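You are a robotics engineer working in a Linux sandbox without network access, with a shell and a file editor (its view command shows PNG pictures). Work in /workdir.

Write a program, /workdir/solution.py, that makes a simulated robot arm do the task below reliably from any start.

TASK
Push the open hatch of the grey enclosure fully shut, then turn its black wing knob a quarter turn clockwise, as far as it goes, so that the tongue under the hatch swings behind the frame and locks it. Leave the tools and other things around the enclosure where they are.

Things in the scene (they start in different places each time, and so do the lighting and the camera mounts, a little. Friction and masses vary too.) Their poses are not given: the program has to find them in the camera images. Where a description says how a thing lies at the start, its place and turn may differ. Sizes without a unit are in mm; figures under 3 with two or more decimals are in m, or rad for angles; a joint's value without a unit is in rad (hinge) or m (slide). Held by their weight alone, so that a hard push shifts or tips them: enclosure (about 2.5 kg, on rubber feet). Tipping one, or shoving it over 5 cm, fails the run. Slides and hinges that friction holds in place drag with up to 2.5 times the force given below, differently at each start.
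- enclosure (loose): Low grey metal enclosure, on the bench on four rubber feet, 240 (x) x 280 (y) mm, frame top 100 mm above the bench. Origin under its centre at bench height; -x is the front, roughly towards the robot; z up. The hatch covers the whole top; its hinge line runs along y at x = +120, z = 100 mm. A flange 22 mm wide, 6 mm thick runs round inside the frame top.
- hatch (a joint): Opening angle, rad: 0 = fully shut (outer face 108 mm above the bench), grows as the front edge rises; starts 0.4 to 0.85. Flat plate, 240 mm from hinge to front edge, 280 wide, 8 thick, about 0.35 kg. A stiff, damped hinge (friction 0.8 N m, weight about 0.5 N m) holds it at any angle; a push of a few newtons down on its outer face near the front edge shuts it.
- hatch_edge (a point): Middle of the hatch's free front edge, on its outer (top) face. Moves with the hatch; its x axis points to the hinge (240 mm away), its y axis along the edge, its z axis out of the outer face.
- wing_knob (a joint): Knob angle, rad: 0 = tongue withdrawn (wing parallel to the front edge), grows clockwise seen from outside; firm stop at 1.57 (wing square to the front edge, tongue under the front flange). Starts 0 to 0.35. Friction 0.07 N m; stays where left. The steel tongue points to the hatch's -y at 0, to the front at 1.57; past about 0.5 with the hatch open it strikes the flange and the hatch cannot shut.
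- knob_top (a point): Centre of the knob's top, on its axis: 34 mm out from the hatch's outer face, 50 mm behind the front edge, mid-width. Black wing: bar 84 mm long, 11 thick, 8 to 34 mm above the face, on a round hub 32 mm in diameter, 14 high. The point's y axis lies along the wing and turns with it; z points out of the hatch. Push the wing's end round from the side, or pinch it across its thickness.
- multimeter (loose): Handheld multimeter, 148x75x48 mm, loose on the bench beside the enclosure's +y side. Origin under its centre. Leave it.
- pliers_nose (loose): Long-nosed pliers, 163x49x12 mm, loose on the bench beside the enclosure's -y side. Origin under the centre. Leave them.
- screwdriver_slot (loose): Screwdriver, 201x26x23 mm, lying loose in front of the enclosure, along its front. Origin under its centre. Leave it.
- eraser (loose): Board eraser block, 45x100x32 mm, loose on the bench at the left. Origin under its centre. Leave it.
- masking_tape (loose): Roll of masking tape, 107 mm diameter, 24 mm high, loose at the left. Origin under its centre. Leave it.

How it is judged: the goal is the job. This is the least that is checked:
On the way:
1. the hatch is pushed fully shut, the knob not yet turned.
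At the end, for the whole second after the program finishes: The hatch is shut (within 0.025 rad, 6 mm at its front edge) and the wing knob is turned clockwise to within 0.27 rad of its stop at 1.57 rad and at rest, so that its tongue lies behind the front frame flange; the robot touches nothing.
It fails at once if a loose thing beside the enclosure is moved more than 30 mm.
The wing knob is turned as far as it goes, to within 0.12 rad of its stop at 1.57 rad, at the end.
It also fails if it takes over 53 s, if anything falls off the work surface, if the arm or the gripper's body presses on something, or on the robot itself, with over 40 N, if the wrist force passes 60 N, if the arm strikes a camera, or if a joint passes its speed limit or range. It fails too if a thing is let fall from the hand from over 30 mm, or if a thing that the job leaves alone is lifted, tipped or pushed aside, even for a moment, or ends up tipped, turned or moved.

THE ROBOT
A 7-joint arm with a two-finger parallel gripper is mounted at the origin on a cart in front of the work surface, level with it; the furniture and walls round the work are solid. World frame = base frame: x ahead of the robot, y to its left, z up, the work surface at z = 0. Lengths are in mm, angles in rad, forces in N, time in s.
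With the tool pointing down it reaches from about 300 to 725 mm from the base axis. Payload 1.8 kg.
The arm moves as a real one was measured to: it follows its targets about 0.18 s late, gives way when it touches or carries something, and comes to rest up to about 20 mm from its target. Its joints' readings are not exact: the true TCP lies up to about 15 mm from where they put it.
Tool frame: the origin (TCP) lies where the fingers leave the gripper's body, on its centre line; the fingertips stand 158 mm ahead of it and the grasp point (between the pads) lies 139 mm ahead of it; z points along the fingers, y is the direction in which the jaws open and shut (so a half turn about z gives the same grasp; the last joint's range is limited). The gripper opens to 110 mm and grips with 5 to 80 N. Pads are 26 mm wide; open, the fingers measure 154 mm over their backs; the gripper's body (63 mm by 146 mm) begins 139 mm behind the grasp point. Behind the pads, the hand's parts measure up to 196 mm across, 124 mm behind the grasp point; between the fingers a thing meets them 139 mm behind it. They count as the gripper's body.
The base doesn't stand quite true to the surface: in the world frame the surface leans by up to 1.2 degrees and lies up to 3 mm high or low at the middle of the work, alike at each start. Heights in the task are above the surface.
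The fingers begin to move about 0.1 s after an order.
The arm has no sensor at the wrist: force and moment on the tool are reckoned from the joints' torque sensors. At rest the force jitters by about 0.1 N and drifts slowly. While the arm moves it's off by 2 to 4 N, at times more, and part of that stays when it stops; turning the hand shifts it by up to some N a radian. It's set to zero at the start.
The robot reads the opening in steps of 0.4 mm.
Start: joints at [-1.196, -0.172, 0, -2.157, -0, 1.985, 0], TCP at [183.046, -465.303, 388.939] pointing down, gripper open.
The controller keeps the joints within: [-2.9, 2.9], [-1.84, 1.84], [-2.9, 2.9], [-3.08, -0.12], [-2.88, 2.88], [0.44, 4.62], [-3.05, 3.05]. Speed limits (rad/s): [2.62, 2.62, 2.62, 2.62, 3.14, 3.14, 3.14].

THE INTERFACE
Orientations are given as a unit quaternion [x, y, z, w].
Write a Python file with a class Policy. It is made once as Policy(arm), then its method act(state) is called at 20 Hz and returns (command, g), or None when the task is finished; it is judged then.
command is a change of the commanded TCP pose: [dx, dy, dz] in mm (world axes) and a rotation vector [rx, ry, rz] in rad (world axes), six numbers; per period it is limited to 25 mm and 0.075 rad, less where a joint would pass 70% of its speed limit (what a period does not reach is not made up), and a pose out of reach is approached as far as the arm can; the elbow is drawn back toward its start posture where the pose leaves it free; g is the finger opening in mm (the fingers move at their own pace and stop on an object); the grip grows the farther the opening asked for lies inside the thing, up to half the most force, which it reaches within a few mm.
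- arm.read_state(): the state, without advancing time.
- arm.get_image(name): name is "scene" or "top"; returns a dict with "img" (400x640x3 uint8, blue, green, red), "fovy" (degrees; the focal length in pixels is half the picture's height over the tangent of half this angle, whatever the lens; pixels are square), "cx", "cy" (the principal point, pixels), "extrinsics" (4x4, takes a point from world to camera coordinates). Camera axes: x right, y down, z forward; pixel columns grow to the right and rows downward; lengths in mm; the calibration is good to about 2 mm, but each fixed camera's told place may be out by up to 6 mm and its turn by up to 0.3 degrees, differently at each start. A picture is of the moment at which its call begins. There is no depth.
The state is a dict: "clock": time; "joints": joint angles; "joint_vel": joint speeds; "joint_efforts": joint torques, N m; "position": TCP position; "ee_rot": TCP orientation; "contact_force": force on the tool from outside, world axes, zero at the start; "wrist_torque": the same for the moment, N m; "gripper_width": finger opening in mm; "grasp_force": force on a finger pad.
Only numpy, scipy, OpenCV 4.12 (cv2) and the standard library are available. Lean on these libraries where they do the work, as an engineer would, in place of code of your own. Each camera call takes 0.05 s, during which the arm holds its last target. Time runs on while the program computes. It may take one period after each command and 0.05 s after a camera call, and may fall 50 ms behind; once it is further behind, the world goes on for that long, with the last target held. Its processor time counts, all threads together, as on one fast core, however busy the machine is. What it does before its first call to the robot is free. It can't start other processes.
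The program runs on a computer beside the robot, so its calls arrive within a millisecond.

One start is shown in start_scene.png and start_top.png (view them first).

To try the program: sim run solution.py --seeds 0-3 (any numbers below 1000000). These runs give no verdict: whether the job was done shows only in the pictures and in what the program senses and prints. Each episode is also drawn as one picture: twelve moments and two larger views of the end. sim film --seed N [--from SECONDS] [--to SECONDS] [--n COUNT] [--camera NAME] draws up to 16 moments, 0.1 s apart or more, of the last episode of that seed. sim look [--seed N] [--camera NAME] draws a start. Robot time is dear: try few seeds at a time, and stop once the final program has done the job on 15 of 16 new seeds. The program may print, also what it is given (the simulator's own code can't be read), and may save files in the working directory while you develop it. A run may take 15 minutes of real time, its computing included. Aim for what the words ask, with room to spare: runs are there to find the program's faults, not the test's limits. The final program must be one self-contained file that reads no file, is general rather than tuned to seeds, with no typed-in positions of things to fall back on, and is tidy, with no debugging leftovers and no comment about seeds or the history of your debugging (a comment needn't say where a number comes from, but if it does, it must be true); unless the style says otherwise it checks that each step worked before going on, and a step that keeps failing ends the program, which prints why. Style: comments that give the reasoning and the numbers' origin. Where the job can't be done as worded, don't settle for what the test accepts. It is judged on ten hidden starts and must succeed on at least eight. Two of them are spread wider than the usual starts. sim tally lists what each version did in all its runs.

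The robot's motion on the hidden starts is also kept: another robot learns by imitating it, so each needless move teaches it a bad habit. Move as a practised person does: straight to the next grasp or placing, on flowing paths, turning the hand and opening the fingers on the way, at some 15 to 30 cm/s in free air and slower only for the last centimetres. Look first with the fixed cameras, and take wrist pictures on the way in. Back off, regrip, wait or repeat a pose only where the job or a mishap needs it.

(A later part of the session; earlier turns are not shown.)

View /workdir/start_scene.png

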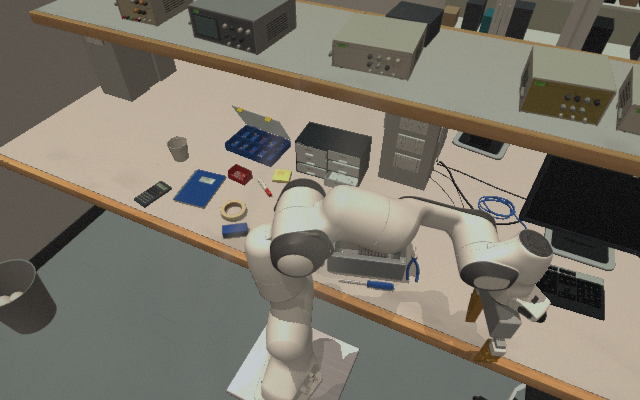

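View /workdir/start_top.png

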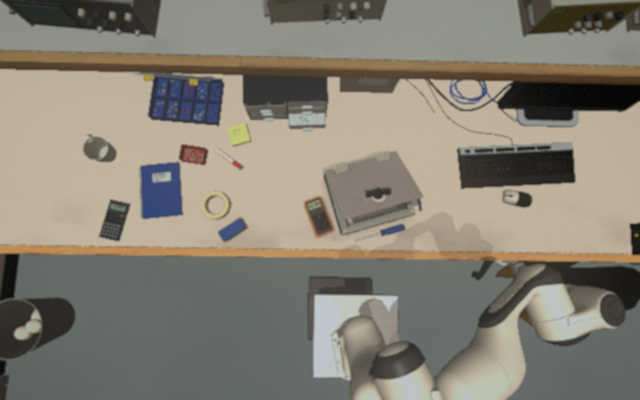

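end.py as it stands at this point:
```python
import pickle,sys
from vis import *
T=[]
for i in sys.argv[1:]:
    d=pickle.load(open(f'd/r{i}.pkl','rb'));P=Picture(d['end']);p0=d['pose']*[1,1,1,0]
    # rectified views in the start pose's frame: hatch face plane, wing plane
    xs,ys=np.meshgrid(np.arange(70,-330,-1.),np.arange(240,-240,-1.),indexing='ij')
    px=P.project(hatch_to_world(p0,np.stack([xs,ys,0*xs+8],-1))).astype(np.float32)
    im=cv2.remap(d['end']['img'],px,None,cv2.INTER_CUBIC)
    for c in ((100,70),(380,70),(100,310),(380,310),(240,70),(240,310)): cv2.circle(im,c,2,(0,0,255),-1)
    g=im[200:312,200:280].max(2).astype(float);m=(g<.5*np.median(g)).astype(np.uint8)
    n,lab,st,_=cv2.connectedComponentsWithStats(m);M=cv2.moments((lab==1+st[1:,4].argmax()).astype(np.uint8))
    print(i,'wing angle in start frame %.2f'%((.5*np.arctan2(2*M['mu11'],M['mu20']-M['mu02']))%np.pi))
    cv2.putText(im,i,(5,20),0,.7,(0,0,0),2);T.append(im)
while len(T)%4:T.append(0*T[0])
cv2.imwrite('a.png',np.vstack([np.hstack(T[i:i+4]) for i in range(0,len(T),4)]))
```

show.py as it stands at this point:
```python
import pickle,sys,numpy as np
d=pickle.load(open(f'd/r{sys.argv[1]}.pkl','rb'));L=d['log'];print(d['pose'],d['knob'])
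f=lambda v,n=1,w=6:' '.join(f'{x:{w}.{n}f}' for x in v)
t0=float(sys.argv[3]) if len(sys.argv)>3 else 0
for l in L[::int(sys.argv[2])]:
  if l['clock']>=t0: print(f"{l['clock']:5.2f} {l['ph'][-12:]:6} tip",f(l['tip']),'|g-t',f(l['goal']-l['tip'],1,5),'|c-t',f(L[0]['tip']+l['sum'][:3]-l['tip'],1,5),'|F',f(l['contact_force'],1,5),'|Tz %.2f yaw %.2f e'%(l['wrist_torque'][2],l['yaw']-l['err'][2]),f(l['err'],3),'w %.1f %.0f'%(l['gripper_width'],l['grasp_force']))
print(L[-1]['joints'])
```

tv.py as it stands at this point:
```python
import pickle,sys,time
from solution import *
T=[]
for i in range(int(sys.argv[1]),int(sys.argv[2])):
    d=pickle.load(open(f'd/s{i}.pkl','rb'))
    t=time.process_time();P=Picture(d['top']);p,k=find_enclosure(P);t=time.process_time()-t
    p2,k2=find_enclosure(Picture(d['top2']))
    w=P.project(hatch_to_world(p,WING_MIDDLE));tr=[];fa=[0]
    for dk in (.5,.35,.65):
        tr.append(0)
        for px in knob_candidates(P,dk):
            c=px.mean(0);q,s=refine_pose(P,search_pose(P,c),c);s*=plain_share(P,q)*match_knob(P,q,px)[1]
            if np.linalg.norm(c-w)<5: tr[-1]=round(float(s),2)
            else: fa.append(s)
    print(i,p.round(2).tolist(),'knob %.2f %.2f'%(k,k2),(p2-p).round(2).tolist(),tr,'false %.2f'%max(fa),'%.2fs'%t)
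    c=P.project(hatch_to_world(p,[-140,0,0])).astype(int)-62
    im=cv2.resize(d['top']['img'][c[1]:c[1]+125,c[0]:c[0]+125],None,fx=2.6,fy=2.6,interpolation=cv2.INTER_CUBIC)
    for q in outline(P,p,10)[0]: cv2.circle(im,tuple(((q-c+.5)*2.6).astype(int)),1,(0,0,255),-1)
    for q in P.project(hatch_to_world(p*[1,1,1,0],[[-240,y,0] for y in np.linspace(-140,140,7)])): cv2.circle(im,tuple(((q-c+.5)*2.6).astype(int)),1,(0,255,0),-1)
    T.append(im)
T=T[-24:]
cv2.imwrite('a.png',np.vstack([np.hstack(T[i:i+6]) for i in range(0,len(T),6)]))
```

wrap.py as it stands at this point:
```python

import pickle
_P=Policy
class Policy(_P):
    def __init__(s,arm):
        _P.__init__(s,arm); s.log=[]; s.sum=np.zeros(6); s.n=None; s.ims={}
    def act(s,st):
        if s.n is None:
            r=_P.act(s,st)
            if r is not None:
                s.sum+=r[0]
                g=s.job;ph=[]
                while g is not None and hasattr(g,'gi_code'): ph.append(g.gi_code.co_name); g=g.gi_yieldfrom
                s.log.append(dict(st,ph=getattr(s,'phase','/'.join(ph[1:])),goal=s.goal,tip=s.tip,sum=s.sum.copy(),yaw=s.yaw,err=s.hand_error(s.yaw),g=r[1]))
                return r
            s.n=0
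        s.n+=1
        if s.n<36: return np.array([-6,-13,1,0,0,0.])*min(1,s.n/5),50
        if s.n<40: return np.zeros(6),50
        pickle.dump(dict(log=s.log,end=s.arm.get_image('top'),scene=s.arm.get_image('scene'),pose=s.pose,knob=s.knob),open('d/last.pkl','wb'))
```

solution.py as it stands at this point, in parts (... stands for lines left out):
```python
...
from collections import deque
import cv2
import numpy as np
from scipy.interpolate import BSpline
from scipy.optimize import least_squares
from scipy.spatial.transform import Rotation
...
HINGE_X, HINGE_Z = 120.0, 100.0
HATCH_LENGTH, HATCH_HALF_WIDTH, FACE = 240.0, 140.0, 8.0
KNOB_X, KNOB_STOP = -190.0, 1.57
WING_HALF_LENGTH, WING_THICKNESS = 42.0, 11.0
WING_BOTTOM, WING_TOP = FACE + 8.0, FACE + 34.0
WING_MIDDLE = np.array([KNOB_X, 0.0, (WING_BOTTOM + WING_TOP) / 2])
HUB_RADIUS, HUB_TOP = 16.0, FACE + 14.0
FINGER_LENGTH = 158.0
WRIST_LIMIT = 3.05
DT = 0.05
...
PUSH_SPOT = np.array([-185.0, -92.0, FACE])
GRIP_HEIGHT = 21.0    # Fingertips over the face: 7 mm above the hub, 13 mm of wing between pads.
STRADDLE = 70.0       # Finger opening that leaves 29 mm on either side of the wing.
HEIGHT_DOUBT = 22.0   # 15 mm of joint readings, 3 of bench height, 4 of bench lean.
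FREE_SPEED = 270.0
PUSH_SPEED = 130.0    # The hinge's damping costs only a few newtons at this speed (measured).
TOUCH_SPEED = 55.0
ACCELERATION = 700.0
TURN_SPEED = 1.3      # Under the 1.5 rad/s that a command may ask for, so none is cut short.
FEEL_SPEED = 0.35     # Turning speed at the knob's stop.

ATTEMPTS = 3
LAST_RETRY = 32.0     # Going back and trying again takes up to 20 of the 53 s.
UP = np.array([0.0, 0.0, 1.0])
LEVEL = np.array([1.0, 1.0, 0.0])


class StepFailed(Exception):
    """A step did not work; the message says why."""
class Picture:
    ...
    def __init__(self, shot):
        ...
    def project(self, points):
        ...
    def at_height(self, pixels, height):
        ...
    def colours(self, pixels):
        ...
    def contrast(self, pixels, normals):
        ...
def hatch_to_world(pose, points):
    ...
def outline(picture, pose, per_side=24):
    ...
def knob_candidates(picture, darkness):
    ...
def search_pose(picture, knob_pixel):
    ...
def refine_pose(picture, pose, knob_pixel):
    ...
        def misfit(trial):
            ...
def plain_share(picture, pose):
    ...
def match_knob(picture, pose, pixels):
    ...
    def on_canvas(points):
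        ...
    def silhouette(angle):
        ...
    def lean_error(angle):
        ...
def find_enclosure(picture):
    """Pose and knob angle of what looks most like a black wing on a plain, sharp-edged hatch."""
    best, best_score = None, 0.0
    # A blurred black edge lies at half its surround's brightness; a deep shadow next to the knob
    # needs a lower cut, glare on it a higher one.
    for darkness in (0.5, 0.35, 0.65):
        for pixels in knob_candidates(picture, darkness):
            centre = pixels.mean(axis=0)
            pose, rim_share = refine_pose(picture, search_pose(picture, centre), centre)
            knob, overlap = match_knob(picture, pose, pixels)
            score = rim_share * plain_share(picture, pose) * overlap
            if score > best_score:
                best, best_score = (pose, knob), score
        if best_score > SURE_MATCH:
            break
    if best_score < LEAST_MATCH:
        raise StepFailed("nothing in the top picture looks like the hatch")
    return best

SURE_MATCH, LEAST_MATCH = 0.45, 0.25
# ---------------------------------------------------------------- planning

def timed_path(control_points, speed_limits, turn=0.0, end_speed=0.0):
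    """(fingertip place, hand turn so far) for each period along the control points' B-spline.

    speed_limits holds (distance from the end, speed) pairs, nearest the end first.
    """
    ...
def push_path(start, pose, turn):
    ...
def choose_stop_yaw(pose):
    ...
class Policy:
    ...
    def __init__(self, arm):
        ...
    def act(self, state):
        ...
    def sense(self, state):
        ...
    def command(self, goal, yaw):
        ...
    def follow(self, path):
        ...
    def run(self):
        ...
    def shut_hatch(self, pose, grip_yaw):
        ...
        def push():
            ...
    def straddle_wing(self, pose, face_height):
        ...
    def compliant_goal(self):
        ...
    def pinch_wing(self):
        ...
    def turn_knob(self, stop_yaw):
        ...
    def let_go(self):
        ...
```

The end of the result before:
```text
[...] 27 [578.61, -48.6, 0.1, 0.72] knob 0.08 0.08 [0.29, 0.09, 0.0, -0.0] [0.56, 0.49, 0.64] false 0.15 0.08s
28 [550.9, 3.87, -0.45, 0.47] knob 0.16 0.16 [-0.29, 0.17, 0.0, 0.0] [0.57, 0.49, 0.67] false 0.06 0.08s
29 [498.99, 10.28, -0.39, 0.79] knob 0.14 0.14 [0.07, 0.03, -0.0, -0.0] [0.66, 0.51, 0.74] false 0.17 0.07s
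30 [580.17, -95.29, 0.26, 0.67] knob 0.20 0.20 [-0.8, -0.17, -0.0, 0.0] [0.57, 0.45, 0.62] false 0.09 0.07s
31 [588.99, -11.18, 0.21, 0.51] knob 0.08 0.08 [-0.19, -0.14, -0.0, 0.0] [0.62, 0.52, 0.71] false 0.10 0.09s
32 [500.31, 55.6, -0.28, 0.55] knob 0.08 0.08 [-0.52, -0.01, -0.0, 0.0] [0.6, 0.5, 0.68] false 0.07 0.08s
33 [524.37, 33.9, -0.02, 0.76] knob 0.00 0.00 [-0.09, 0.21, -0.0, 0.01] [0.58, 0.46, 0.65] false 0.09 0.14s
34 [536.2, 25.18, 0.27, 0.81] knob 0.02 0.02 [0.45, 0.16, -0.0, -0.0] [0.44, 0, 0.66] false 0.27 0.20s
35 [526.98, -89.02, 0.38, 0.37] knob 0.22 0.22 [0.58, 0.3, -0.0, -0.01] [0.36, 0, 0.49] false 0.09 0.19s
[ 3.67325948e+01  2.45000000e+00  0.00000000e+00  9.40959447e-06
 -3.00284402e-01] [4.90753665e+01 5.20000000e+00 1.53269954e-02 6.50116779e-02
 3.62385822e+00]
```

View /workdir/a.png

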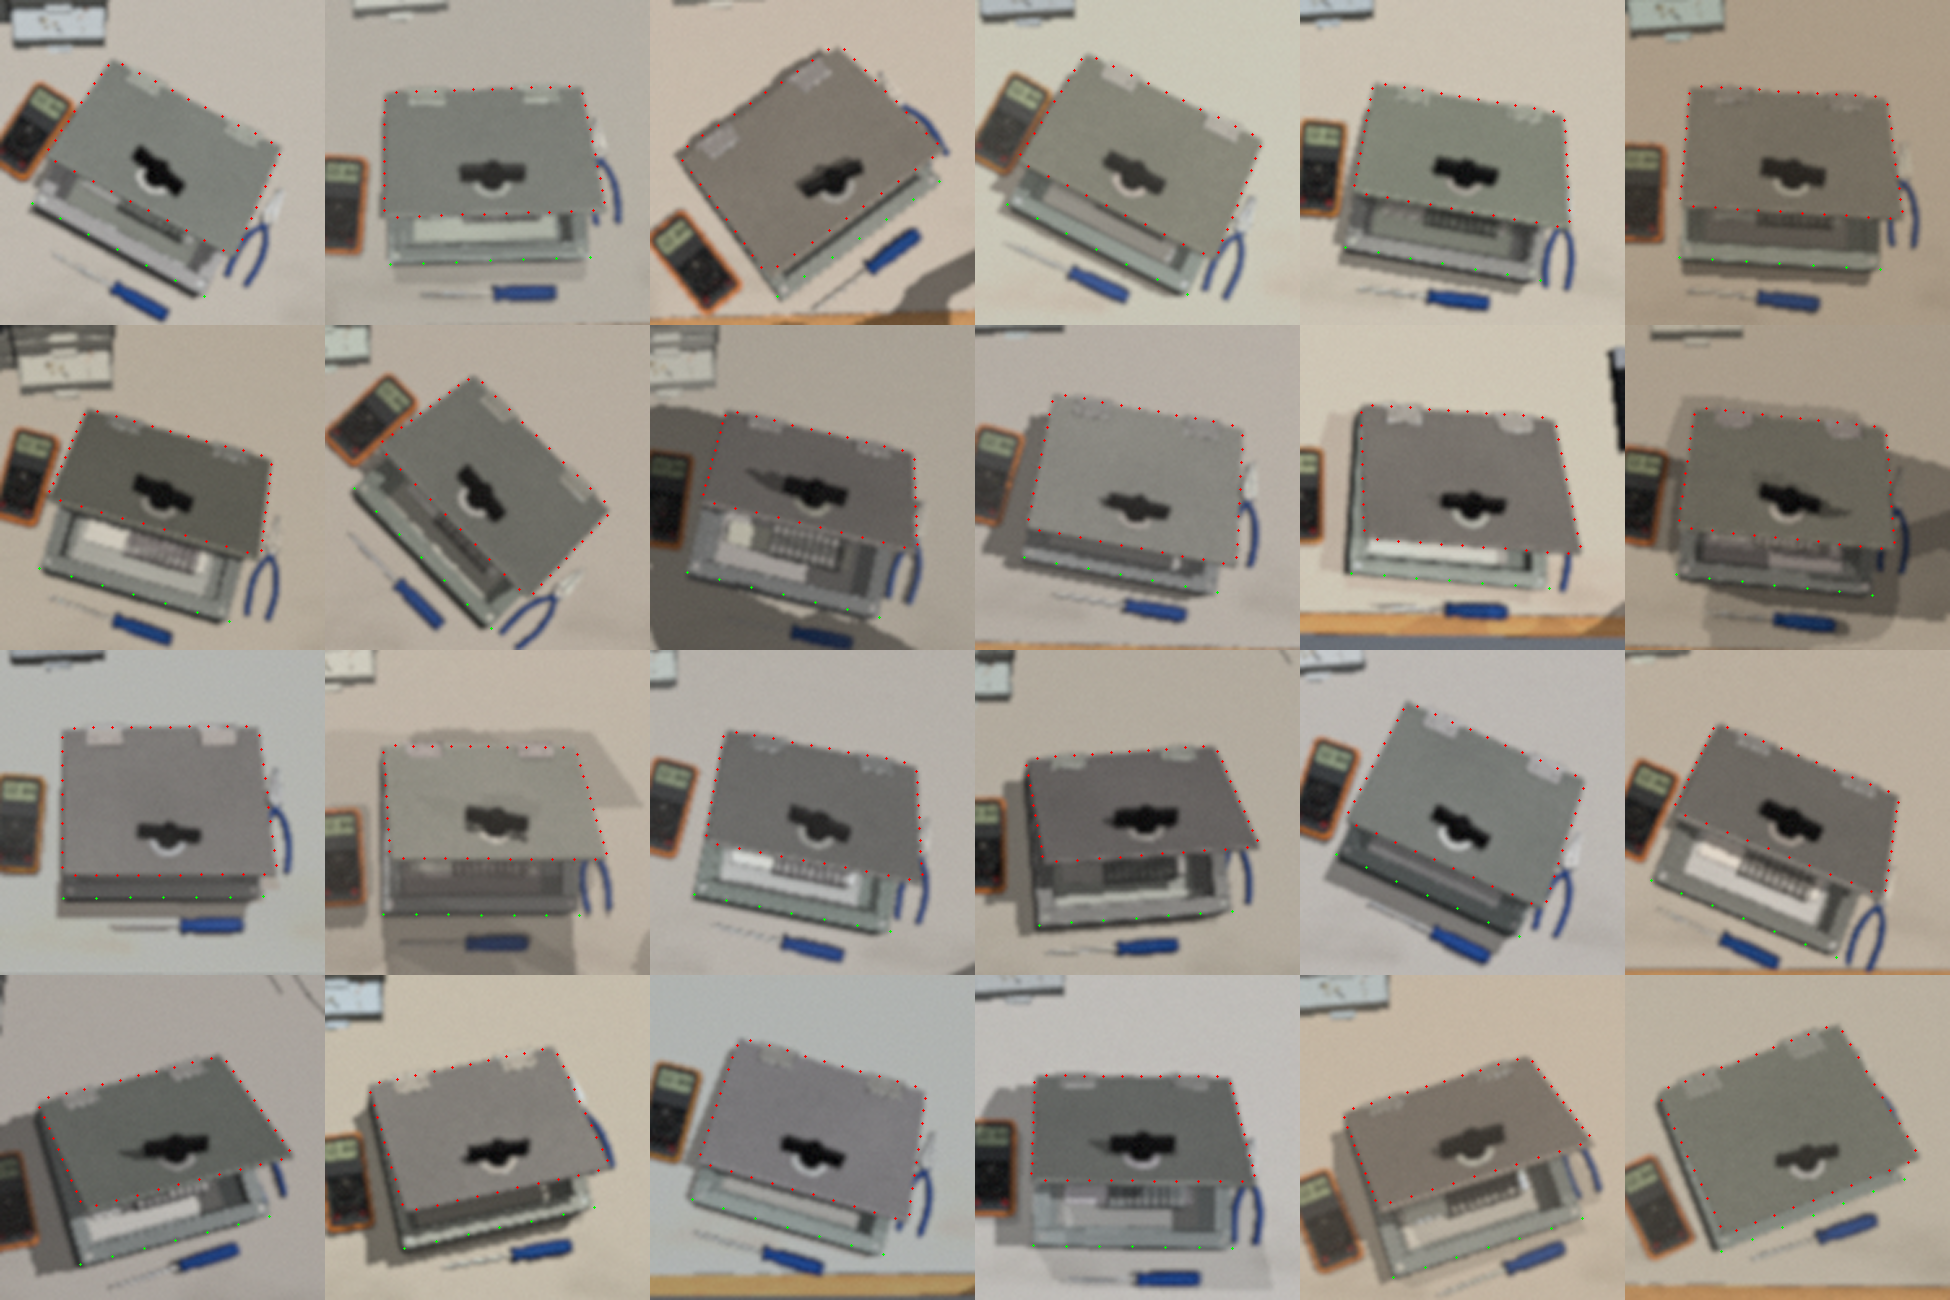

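```bash
cd /workdir; python3 - <<'E'
s=open('solution.py').read()
s=s.replace("SURE_MATCH, LEAST_MATCH = 0.45, 0.25\n","\n")
s=s.replace("ATTEMPTS = 3\n","# In sample pictures the hatch scored 0.45 to 0.75 and other things under 0.3.\nSURE_MATCH, LEAST_MATCH = 0.45, 0.3\n\nATTEMPTS = 3\n")
s=s.replace("""    # A blurred black edge lies at half its surround's brightness; a deep shadow next to the knob
    # needs a lower cut, glare on it a higher one.
    for darkness in (0.5, 0.35, 0.65):""","""    # The knob's blurred rim has a bit over half the hatch's brightness; a deep shadow next to
    # the knob needs a lower cut, glare on it a higher one.
    for darkness in (0.6, 0.45, 0.72):""")
open('solution.py','w').write(s)
E
sed -i 's/(.5,.35,.65)/(.6,.45,.72)/' tv.py; python3 tv.py 0 36 | cut -d']' -f3- | paste - - -
sed -i "s/err=s.hand_error(s.yaw)/err=(Rotation.from_euler('xz',[np.pi,s.yaw])*Rotation.from_quat(st['ee_rot']).inv()).as_rotvec()/; s/pose=s.pose,knob=s.knob/pose=_F[0][0],knob=_F[0][1]/" wrap.py
cat >> wrap.py <<'E'
_F=[];_f=find_enclosure
def find_enclosure(p):
    _F.append(_f(p)); return _F[-1]
E
cat > go.sh <<'E'
cat solution.py wrap.py $X > dev.py
for i in "$@"; do sim run dev.py --seeds $i | grep -v '^1 run\|printed'; mv d/last.pkl d/r$i.pkl; done; python3 end.py "$@"
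E
bash go.sh 1 4 19 22; python3 show.py 1 2 2.2
```

View /workdir/a.png

```text
 [0.5, 0.46, 0.6] false 0.28 0.14s	 [0.51, 0.47, 0.54] false 0.08 0.11s	 [0.5, 0.45, 0.56] false 0.13 0.21s
 [0.63, 0.53, 0.72] false 0.22 0.14s	 [0.72, 0.63, 0.79] false 0.22 0.11s	 [0.62, 0.5, 0.66] false 0.19 0.15s
 [0.64, 0.48, 0.73] false 0.10 0.08s	 [0.7, 0.6, 0.78] false 0.17 0.15s	 [0.63, 0.53, 0.69] false 0.15 0.20s
 [0.69, 0.58, 0.75] false 0.21 0.15s	 [0.65, 0.53, 0.72] false 0.11 0.08s	 [0.63, 0.58, 0.64] false 0.14 0.20s
 [0.63, 0.54, 0.71] false 0.19 0.12s	 [0.44, 0.32, 0.47] false 0.23 0.29s	 [0.55, 0.45, 0.52] false 0.10 0.16s
 [0.55, 0.42, 0.65] false 0.23 0.12s	 [0.6, 0.54, 0.67] false 0.14 0.22s	 [0.65, 0.5, 0.68] false 0.19 0.15s
 [0.63, 0.55, 0.71] false 0.17 0.12s	 [0.64, 0.57, 0.69] false 0.18 0.11s	 [0.57, 0.5, 0.09] false 0.14 0.10s
 [0.64, 0.51, 0.71] false 0.09 0.12s	 [0.56, 0.46, 0.52] false 0.18 0.15s	 [0.53, 0.45, 0.15] false 0.12 0.11s
 [0.47, 0.39, 0.56] false 0.16 0.17s	 [0.68, 0.51, 0.68] false 0.17 0.11s	 [0.53, 0.37, 0.59] false 0.11 0.10s
 [0.6, 0.53, 0.63] false 0.15 0.16s	 [0.63, 0.55, 0.7] false 0.10 0.14s	 [0.69, 0.6, 0.76] false 0.24 0.14s
 [0.59, 0.54, 0.63] false 0.09 0.12s	 [0.65, 0.57, 0.71] false 0.13 0.19s	 [0.65, 0.58, 0.7] false 0.09 0.12s
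 [0.67, 0.55, 0.8] false 0.11 0.18s	 [0.62, 0, 0.7] false 0.29 0.12s	 [0.46, 0, 0.52] false 0.11 0.10s
seed 1: ran (12.13 s, 0.08 s of it while the program computed)
  peaks (forces smoothed over 0.04 s; joint_speed as a share of its limit): {'wrist_N': 18.46, 'joint_speed': 0.41}
    Done: the hatch is shut and the knob is at its stop.
seed 1 drawn, picture: /workdir/pics/film_40_1.png
seed 4: ran (11.95 s, 0.1 s of it while the program computed)
  peaks (forces smoothed over 0.04 s; joint_speed as a share of its limit): {'wrist_N': 16.91, 'joint_speed': 0.42}
    Done: the hatch is shut and the knob is at its stop.
seed 4 drawn, picture: /workdir/pics/film_41_4.png
seed 19: ran (11.67 s, 0.07 s of it while the program computed)
  peaks (forces smoothed over 0.04 s; joint_speed as a share of its limit): {'wrist_N': 18.15, 'joint_speed': 0.41}
    Done: the hatch is shut and the knob is at its stop.
seed 19 drawn, picture: /workdir/pics/film_42_19.png
seed 22: ran (11.76 s, 0.11 s of it while the program computed)
  peaks (forces smoothed over 0.04 s; joint_speed as a share of its limit): {'wrist_N': 17.11, 'joint_speed': 0.41}
    Done: the hatch is shut and the knob is at its stop.
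seed 22 drawn, picture: /workdir/pics/film_43_22.png
1 wing angle in start frame 1.57
4 wing angle in start frame 1.59
19 wing angle in start frame 1.58
22 wing angle in start frame 1.59
[5.67959812e+02 2.03836082e+02 9.62770576e-01 4.25953956e-01] 0.14
 2.23 shut_hatch tip  459.0  -95.9  259.3 |g-t  39.3  51.6   2.1 |c-t  39.3  51.6   2.1 |F   2.8   2.2   0.5 |Tz 0.27 yaw -0.79 e  0.017  0.014  0.014 w 0.4 0
 2.33 shut_hatch tip  474.9  -72.2  259.7 |g-t  39.6  49.5   1.7 |c-t  39.6  49.5   1.7 |F   1.9   2.3  -0.4 |Tz 0.23 yaw -0.78 e  0.009  0.016  0.012 w 0.4 0
 2.43 shut_hatch tip  490.5  -49.6  259.9 |g-t  40.2  48.5   1.5 |c-t  40.2  48.5   1.5 |F   0.9   3.0   0.2 |Tz 0.20 yaw -0.77 e  0.004  0.017  0.009 w 0.4 0
 2.53 shut_hatch tip  506.1  -28.2  260.0 |g-t  40.7  48.6   1.2 |c-t  40.7  48.6   1.2 |F   0.7   2.3  -0.8 |Tz 0.13 yaw -0.76 e  0.003  0.018  0.005 w 0.4 0
 2.63 shut_hatch tip  522.1   -7.0  260.1 |g-t  40.9  48.9   0.6 |c-t  40.9  48.9   0.6 |F   0.9   3.4   0.4 |Tz 0.21 yaw -0.75 e  0.004  0.019  0.001 w 0.4 0
 2.73 shut_hatch tip  538.2   14.2  260.1 |g-t  41.0  49.2  -0.8 |c-t  41.0  49.2  -0.8 |F   0.4   3.2  -1.2 |Tz 0.16 yaw -0.75 e  0.004  0.021 -0.003 w 0.4 0
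 2.83 shut_hatch tip  553.8   35.5  259.8 |g-t  41.2  49.0  -4.2 |c-t  41.2  49.0  -4.2 |F   1.0   3.5   0.0 |Tz 0.21 yaw -0.74 e  0.004  0.021 -0.008 w 0.4 0
 2.93 shut_hatch tip  569.3   56.6  259.1 |g-t  37.7  43.8 -10.3 |c-t  37.7  43.8 -10.3 |F   0.7   2.8   0.7 |Tz 0.18 yaw -0.74 e  0.005  0.021 -0.011 w 0.4 0
 3.03 shut_hatch tip  584.7   77.4  256.9 |g-t  29.6  32.7 -18.3 |c-t  29.6  32.7 -18.3 |F   3.5   3.7   0.8 |Tz 0.40 yaw -0.74 e  0.004  0.022 -0.014 w 0.4 0
 3.13 shut_hatch tip  598.4   96.5  251.2 |g-t  19.8  18.7 -27.5 |c-t  19.8  18.7 -27.5 |F   3.0   4.6   1.1 |Tz 0.33 yaw -0.73 e -0.001  0.021 -0.016 w 0.4 0
 3.23 shut_hatch tip  606.7  110.1  241.1 |g-t  12.0   5.6 -36.4 |c-t  12.0   5.6 -36.4 |F   3.2   3.8   0.4 |Tz 0.26 yaw -0.73 e -0.005  0.012 -0.017 w 0.4 0
 3.33 shut_hatch tip  609.6  116.4  226.7 |g-t   7.8  -2.6 -37.7 |c-t   7.8  -2.6 -37.7 |F   0.5   4.3   0.6 |Tz 0.16 yaw -0.73 e -0.007 -0.004 -0.017 w 0.4 0
 3.43 shut_hatch tip  612.6  118.1  210.5 |g-t   3.0  -6.9 -34.2 |c-t   3.0  -6.9 -34.2 |F   2.9   4.1   0.6 |Tz 0.33 yaw -0.73 e -0.011 -0.013 -0.017 w 0.4 0
 3.53 shut_hatch tip  615.3  116.9  194.1 |g-t  -2.4  -9.5 -30.0 |c-t  -2.4  -9.5 -30.0 |F   4.5   4.6  -1.9 |Tz 0.46 yaw -0.74 e -0.014 -0.017 -0.013 w 0.4 0
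 3.63 shut_hatch tip  616.9  114.5  181.7 |g-t  -6.3 -10.4 -29.9 |c-t  -6.3 -10.4 -29.9 |F   2.2   3.6   4.1 |Tz 0.28 yaw -0.74 e -0.015 -0.016 -0.009 w 0.4 3
 3.73 shut_hatch tip  616.6  112.0  173.2 |g-t  -7.8 -10.6 -34.0 |c-t  -7.8 -10.6 -34.0 |F   1.5   4.7   4.9 |Tz 0.34 yaw -0.74 e -0.013 -0.014 -0.006 w 0.4 3
 3.83 shut_hatch tip  615.4  109.3  163.8 |g-t  -7.9  -9.7 -37.3 |c-t  -7.9  -9.7 -37.3 |F  -0.0   5.1   5.2 |Tz 0.29 yaw -0.75 e -0.010 -0.012 -0.002 w 0.4 3
 3.93 shut_hatch tip  613.5  106.4  152.8 |g-t  -6.8  -7.9 -37.7 |c-t  -6.8  -7.9 -37.7 |F   2.4   4.9   7.7 |Tz 0.40 yaw -0.75 e -0.007 -0.011  0.001 w 0.4 3
 4.03 shut_hatch tip  611.9  104.1  141.3 |g-t  -5.6  -6.1 -33.3 |c-t  -5.6  -6.1 -33.3 |F   0.3   5.9   5.4 |Tz 0.24 yaw -0.75 e -0.006 -0.007  0.003 w 0.4 3
 4.13 shut_hatch tip  610.8  102.5  130.6 |g-t  -4.5  -4.6 -28.1 |c-t  -4.5  -4.6 -28.1 |F   2.7   3.7   4.8 |Tz 0.27 yaw -0.75 e -0.005 -0.003  0.005 w 0.4 3
 4.23 shut_hatch tip  610.3  101.6  121.7 |g-t  -3.9  -3.7 -24.7 |c-t  -3.9  -3.7 -24.7 |F   2.5   3.9   3.7 |Tz 0.26 yaw -0.75 e -0.004 -0.001  0.006 w 0.4 3
 4.33 shut_hatch tip  610.0  101.1  114.6 |g-t  -3.6  -3.2 -23.1 |c-t  -3.6  -3.2 -23.1 |F   1.0   4.8   4.5 |Tz 0.19 yaw -0.76 e -0.003 -0.000  0.006 w 0.4 2
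 4.43 shut_hatch tip  610.2  100.8  110.3 |g-t  -3.9  -2.9 -24.3 |c-t  -3.9  -2.9 -24.3 |F  -4.0   4.4  17.7 |Tz 0.20 yaw -0.76 e -0.002  0.000  0.006 w 0.4 10
 4.53 shut_hatch tip  610.1  100.9  110.6 |g-t  -3.8  -3.0 -30.1 |c-t  -3.8  -3.0 -30.1 |F  -1.5   3.6  13.4 |Tz 0.16 yaw -0.75 e  0.001  0.001  0.005 w 0.4 8
 4.63 traddle_wing tip  610.2  100.9  110.4 |g-t  -3.9  -2.9  -1.9 |c-t  -3.9  -2.9  -1.9 |F  -3.0   3.7  17.3 |Tz 0.16 yaw -0.75 e  0.004  0.002  0.004 w 0.4 9
 4.73 traddle_wing tip  610.5  101.0  111.2 |g-t  -4.1  -3.1   0.1 |c-t  -4.1  -3.1   0.1 |F  -2.6   3.8   7.7 |Tz 0.19 yaw -0.75 e  0.005  0.003  0.005 w 0.4 4
 4.83 traddle_wing tip  610.6  100.8  111.7 |g-t  -4.6  -2.7   6.6 |c-t  -4.6  -2.7   6.6 |F   0.5   4.7   3.9 |Tz 0.23 yaw -0.76 e  0.004  0.004  0.007 w 0.4 2
 4.93 traddle_wing tip  610.6  100.8  111.9 |g-t  -7.7  -0.8  19.7 |c-t  -7.7  -0.8  19.7 |F   0.7   3.7   1.9 |Tz 0.20 yaw -0.76 e  0.003  0.003  0.008 w 0.4 1
 5.03 traddle_wing tip  611.1   99.5  113.0 |g-t -16.6   5.8  33.2 |c-t -16.6   5.8  33.2 |F   2.1   2.6   0.1 |Tz 0.25 yaw -0.76 e  0.004  0.005  0.009 w 0.4 0
 5.13 traddle_wing tip  610.0   98.7  117.4 |g-t -28.6  14.7  39.2 |c-t -28.6  14.7  39.2 |F   3.3   2.9  -0.2 |Tz 0.33 yaw -0.76 e  0.005  0.005  0.010 w 0.4 0
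 5.23 traddle_wing tip  605.9  101.4  127.7 |g-t -41.0  22.2  33.6 |c-t -41.0  22.2  33.6 |F   2.9   4.1  -0.8 |Tz 0.38 yaw -0.76 e  0.004  0.002  0.010 w 9.4 0
 5.33 traddle_wing tip  599.5  109.5  142.0 |g-t -51.2  24.3  17.3 |c-t -51.2  24.3  17.3 |F   2.8   2.5   0.5 |Tz 0.25 yaw -0.75 e  0.002  0.002  0.004 w 46.1 0
 5.43 traddle_wing tip  588.7  121.6  153.6 |g-t -52.2  19.5  -1.3 |c-t -52.2  19.5  -1.3 |F   2.0   0.8   1.0 |Tz 0.12 yaw -0.74 e -0.002  0.006 -0.008 w 66.9 0
 5.53 traddle_wing tip  571.9  133.6  158.2 |g-t -41.2  11.1 -13.9 |c-t -41.2  11.1 -13.9 |F   3.7   4.4   1.0 |Tz 0.42 yaw -0.73 e -0.001  0.003 -0.018 w 69.6 0
 5.63 traddle_wing tip  552.1  142.0  155.6 |g-t -23.6   4.1 -18.1 |c-t -23.6   4.1 -18.1 |F   0.6   2.8   1.3 |Tz 0.19 yaw -0.73 e  0.005 -0.010 -0.022 w 69.9 0
 5.73 traddle_wing tip  538.4  146.5  148.6 |g-t -10.4  -0.1 -16.3 |c-t -10.4  -0.1 -16.3 |F   1.1   4.3   2.0 |Tz 0.28 yaw -0.72 e  0.010 -0.016 -0.025 w 69.9 0
 5.83 traddle_wing tip  531.5  147.3  140.0 |g-t  -3.6  -0.9  -8.5 |c-t  -3.6  -0.9  -8.5 |F   1.8   3.6  -0.1 |Tz 0.31 yaw -0.72 e  0.012 -0.019 -0.025 w 69.9 0
 5.93 pinch_wing tip  528.6  145.2  132.9 |g-t  -0.6   1.1  -1.5 |c-t  -0.6   1.1  -1.5 |F   0.9   4.5  -0.2 |Tz 0.29 yaw -0.73 e  0.013 -0.020 -0.023 w 69.9 0
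 6.03 pinch_wing tip  527.4  142.5  129.7 |g-t   0.5   3.9   1.8 |c-t   0.5   3.9   1.8 |F   1.0   2.8   0.2 |Tz 0.21 yaw -0.73 e  0.014 -0.021 -0.019 w 69.9 0
 6.13 pinch_wing tip  527.7  141.0  129.2 |g-t   0.3   5.4   2.2 |c-t   0.3   5.4   2.2 |F   1.5   3.4  -0.0 |Tz 0.25 yaw -0.73 e  0.014 -0.021 -0.017 w 44.2 0
 6.23 turn_knob tip  528.2  140.8  129.3 |g-t  -0.2   4.2   2.2 |c-t  -0.2   4.2   2.2 |F   0.9   3.7  -0.2 |Tz 0.11 yaw -0.73 e  0.014 -0.020 -0.029 w 9.1 31
 6.33 turn_knob tip  528.2  140.8  129.2 |g-t  -0.1   2.4   2.2 |c-t  -0.1   2.4   2.2 |F  -0.6   3.4   1.4 |Tz 0.13 yaw -0.73 e  0.013 -0.021 -0.093 w 8.7 40
 6.43 turn_knob tip  528.2  140.8  129.2 |g-t  -0.0   1.3   2.2 |c-t  -0.0   1.3   2.2 |F  -0.0   4.7   1.0 |Tz 0.31 yaw -0.75 e  0.010 -0.022 -0.196 w 8.7 40
 6.53 turn_knob tip  528.7  141.2  129.3 |g-t  -0.4   0.4   2.2 |c-t  -0.4   0.4   2.2 |F   2.8   4.5  -0.9 |Tz 0.43 yaw -0.80 e  0.007 -0.021 -0.274 w 8.7 40
 6.63 turn_knob tip  529.6  142.1  129.4 |g-t  -0.8  -0.3   2.1 |c-t  -0.8  -0.3   2.1 |F   4.1   4.7  -1.7 |Tz 0.44 yaw -0.90 e  0.005 -0.018 -0.309 w 8.7 40
 6.73 turn_knob tip  530.9  143.1  129.4 |g-t  -1.3  -0.8   2.0 |c-t  -1.3  -0.8   2.0 |F   3.2   3.7  -3.5 |Tz 0.24 yaw -1.01 e  0.004 -0.013 -0.322 w 8.7 40
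 6.83 turn_knob tip  532.4  144.0  129.5 |g-t  -1.7  -1.0   2.0 |c-t  -1.7  -1.0   2.0 |F   3.0   5.3  -3.6 |Tz 0.19 yaw -1.14 e  0.004 -0.008 -0.327 w 8.7 40
 6.93 turn_knob tip  534.0  144.7  129.5 |g-t  -2.0  -1.0   2.0 |c-t  -2.0  -1.0   2.0 |F   5.1   3.8  -3.0 |Tz 0.30 yaw -1.26 e  0.004 -0.003 -0.329 w 8.7 40
 7.03 turn_knob tip  535.8  145.1  129.5 |g-t  -2.3  -0.9   1.9 |c-t  -2.3  -0.9   1.9 |F   3.8   2.1  -4.1 |Tz 0.15 yaw -1.39 e  0.004  0.001 -0.330 w 8.7 40
 7.13 turn_knob tip  537.5  145.4  129.6 |g-t  -2.4  -0.7   1.9 |c-t  -2.4  -0.7   1.9 |F   2.1   2.1  -2.0 |Tz -0.05 yaw -1.52 e  0.004  0.006 -0.330 w 8.7 40
 7.23 turn_knob tip  539.3  145.4  129.6 |g-t  -2.6  -0.4   1.8 |c-t  -2.6  -0.4   1.8 |F   3.4   1.9  -3.2 |Tz 0.04 yaw -1.65 e  0.004  0.011 -0.313 w 8.7 40
 7.33 turn_knob tip  541.1  145.2  129.7 |g-t  -2.6  -0.1   1.8 |c-t  -2.6  -0.1   1.8 |F   2.0   2.0  -2.4 |Tz -0.08 yaw -1.78 e  0.004  0.013 -0.264 w 8.7 40
 7.43 turn_knob tip  542.8  144.8  129.7 |g-t  -2.6   0.2   1.7 |c-t  -2.6   0.2   1.7 |F  -0.8   1.7  -2.6 |Tz -0.20 yaw -1.89 e  0.004  0.014 -0.208 w 8.7 40
 7.53 turn_knob tip  544.0  144.4  129.8 |g-t  -2.2   0.4   1.7 |c-t  -2.2   0.4   1.7 |F  -1.5   1.9  -1.6 |Tz -0.21 yaw -1.98 e  0.004  0.015 -0.159 w 8.7 40
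 7.63 turn_knob tip  545.0  144.0  129.8 |g-t  -1.9   0.5   1.7 |c-t  -1.9   0.5   1.7 |F  -0.4   1.3  -1.3 |Tz -0.03 yaw -2.05 e  0.004  0.016 -0.129 w 8.7 40
 7.73 turn_knob tip  545.6  143.6  129.8 |g-t  -1.5   0.5   1.6 |c-t  -1.5   0.5   1.6 |F  -1.6   1.7   0.1 |Tz -0.08 yaw -2.10 e  0.004  0.016 -0.116 w 8.7 40
 7.83 turn_knob tip  546.2  143.3  129.8 |g-t  -1.2   0.5   1.6 |c-t  -1.2   0.5   1.6 |F  -3.2   1.6   0.4 |Tz -0.15 yaw -2.14 e  0.004  0.016 -0.110 w 8.7 40
 7.93 turn_knob tip  546.7  143.1  129.8 |g-t  -1.0   0.5   1.6 |c-t  -1.0   0.5   1.6 |F  -3.8   0.4   0.3 |Tz -0.09 yaw -2.17 e  0.004  0.017 -0.108 w 8.7 40
 8.03 let_go tip  546.9  142.9  129.9 |g-t  -1.2   0.6   1.6 |c-t  -1.2   0.6   1.6 |F  -3.8   0.8   1.6 |Tz 0.26 yaw -2.21 e  0.003  0.016 -0.076 w 8.7 40
 8.13 et_go/follow tip  546.6  142.6  129.8 |g-t  -0.9   0.9   2.5 |c-t  -0.9   0.9   2.5 |F  -3.8   1.1   1.6 |Tz -0.21 yaw -2.23 e  0.003  0.015 -0.050 w 18.1 0
 8.23 et_go/follow tip  545.9  140.8  129.3 |g-t  -0.2   2.6   9.4 |c-t  -0.2   2.6   9.4 |F  -4.2   1.9   0.5 |Tz -0.33 yaw -2.25 e  0.004  0.012 -0.032 w 54.1 0
 8.33 et_go/follow tip  545.8  139.1  129.4 |g-t   0.1   4.1  22.3 |c-t   0.1   4.1  22.3 |F  -4.3   0.1   0.5 |Tz -0.20 yaw -2.26 e  0.005  0.010 -0.025 w 68.0 0
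 8.43 et_go/follow tip  546.0  138.2  131.9 |g-t   0.2   4.8  38.8 |c-t   0.2   4.8  38.8 |F  -5.4   0.5  -1.7 |Tz -0.28 yaw -2.26 e  0.006  0.007 -0.022 w 69.9 0
 8.53 et_go/follow tip  547.2  138.2  139.0 |g-t  -0.8   4.6  47.9 |c-t  -0.8   4.6  47.9 |F  -5.9   0.7  -1.5 |Tz -0.33 yaw -2.26 e  0.008  0.002 -0.022 w 69.9 0
 8.63 et_go/follow tip  549.1  138.4  152.3 |g-t  -2.6   4.3  44.2 |c-t  -2.6   4.3  44.2 |F  -5.2   1.2  -0.2 |Tz -0.30 yaw -2.26 e  0.010 -0.002 -0.021 w 69.9 0
 8.73 et_go/follow tip  551.2  138.5  169.7 |g-t  -4.7   4.1  30.1 |c-t  -4.7   4.1  30.1 |F  -3.6   0.9  -0.5 |Tz -0.25 yaw -2.26 e  0.011 -0.001 -0.020 w 69.9 0
[ 0.19841609  0.08311855  0.05442577 -2.01684742 -0.01724863  2.09637775
  2.52317643]
```

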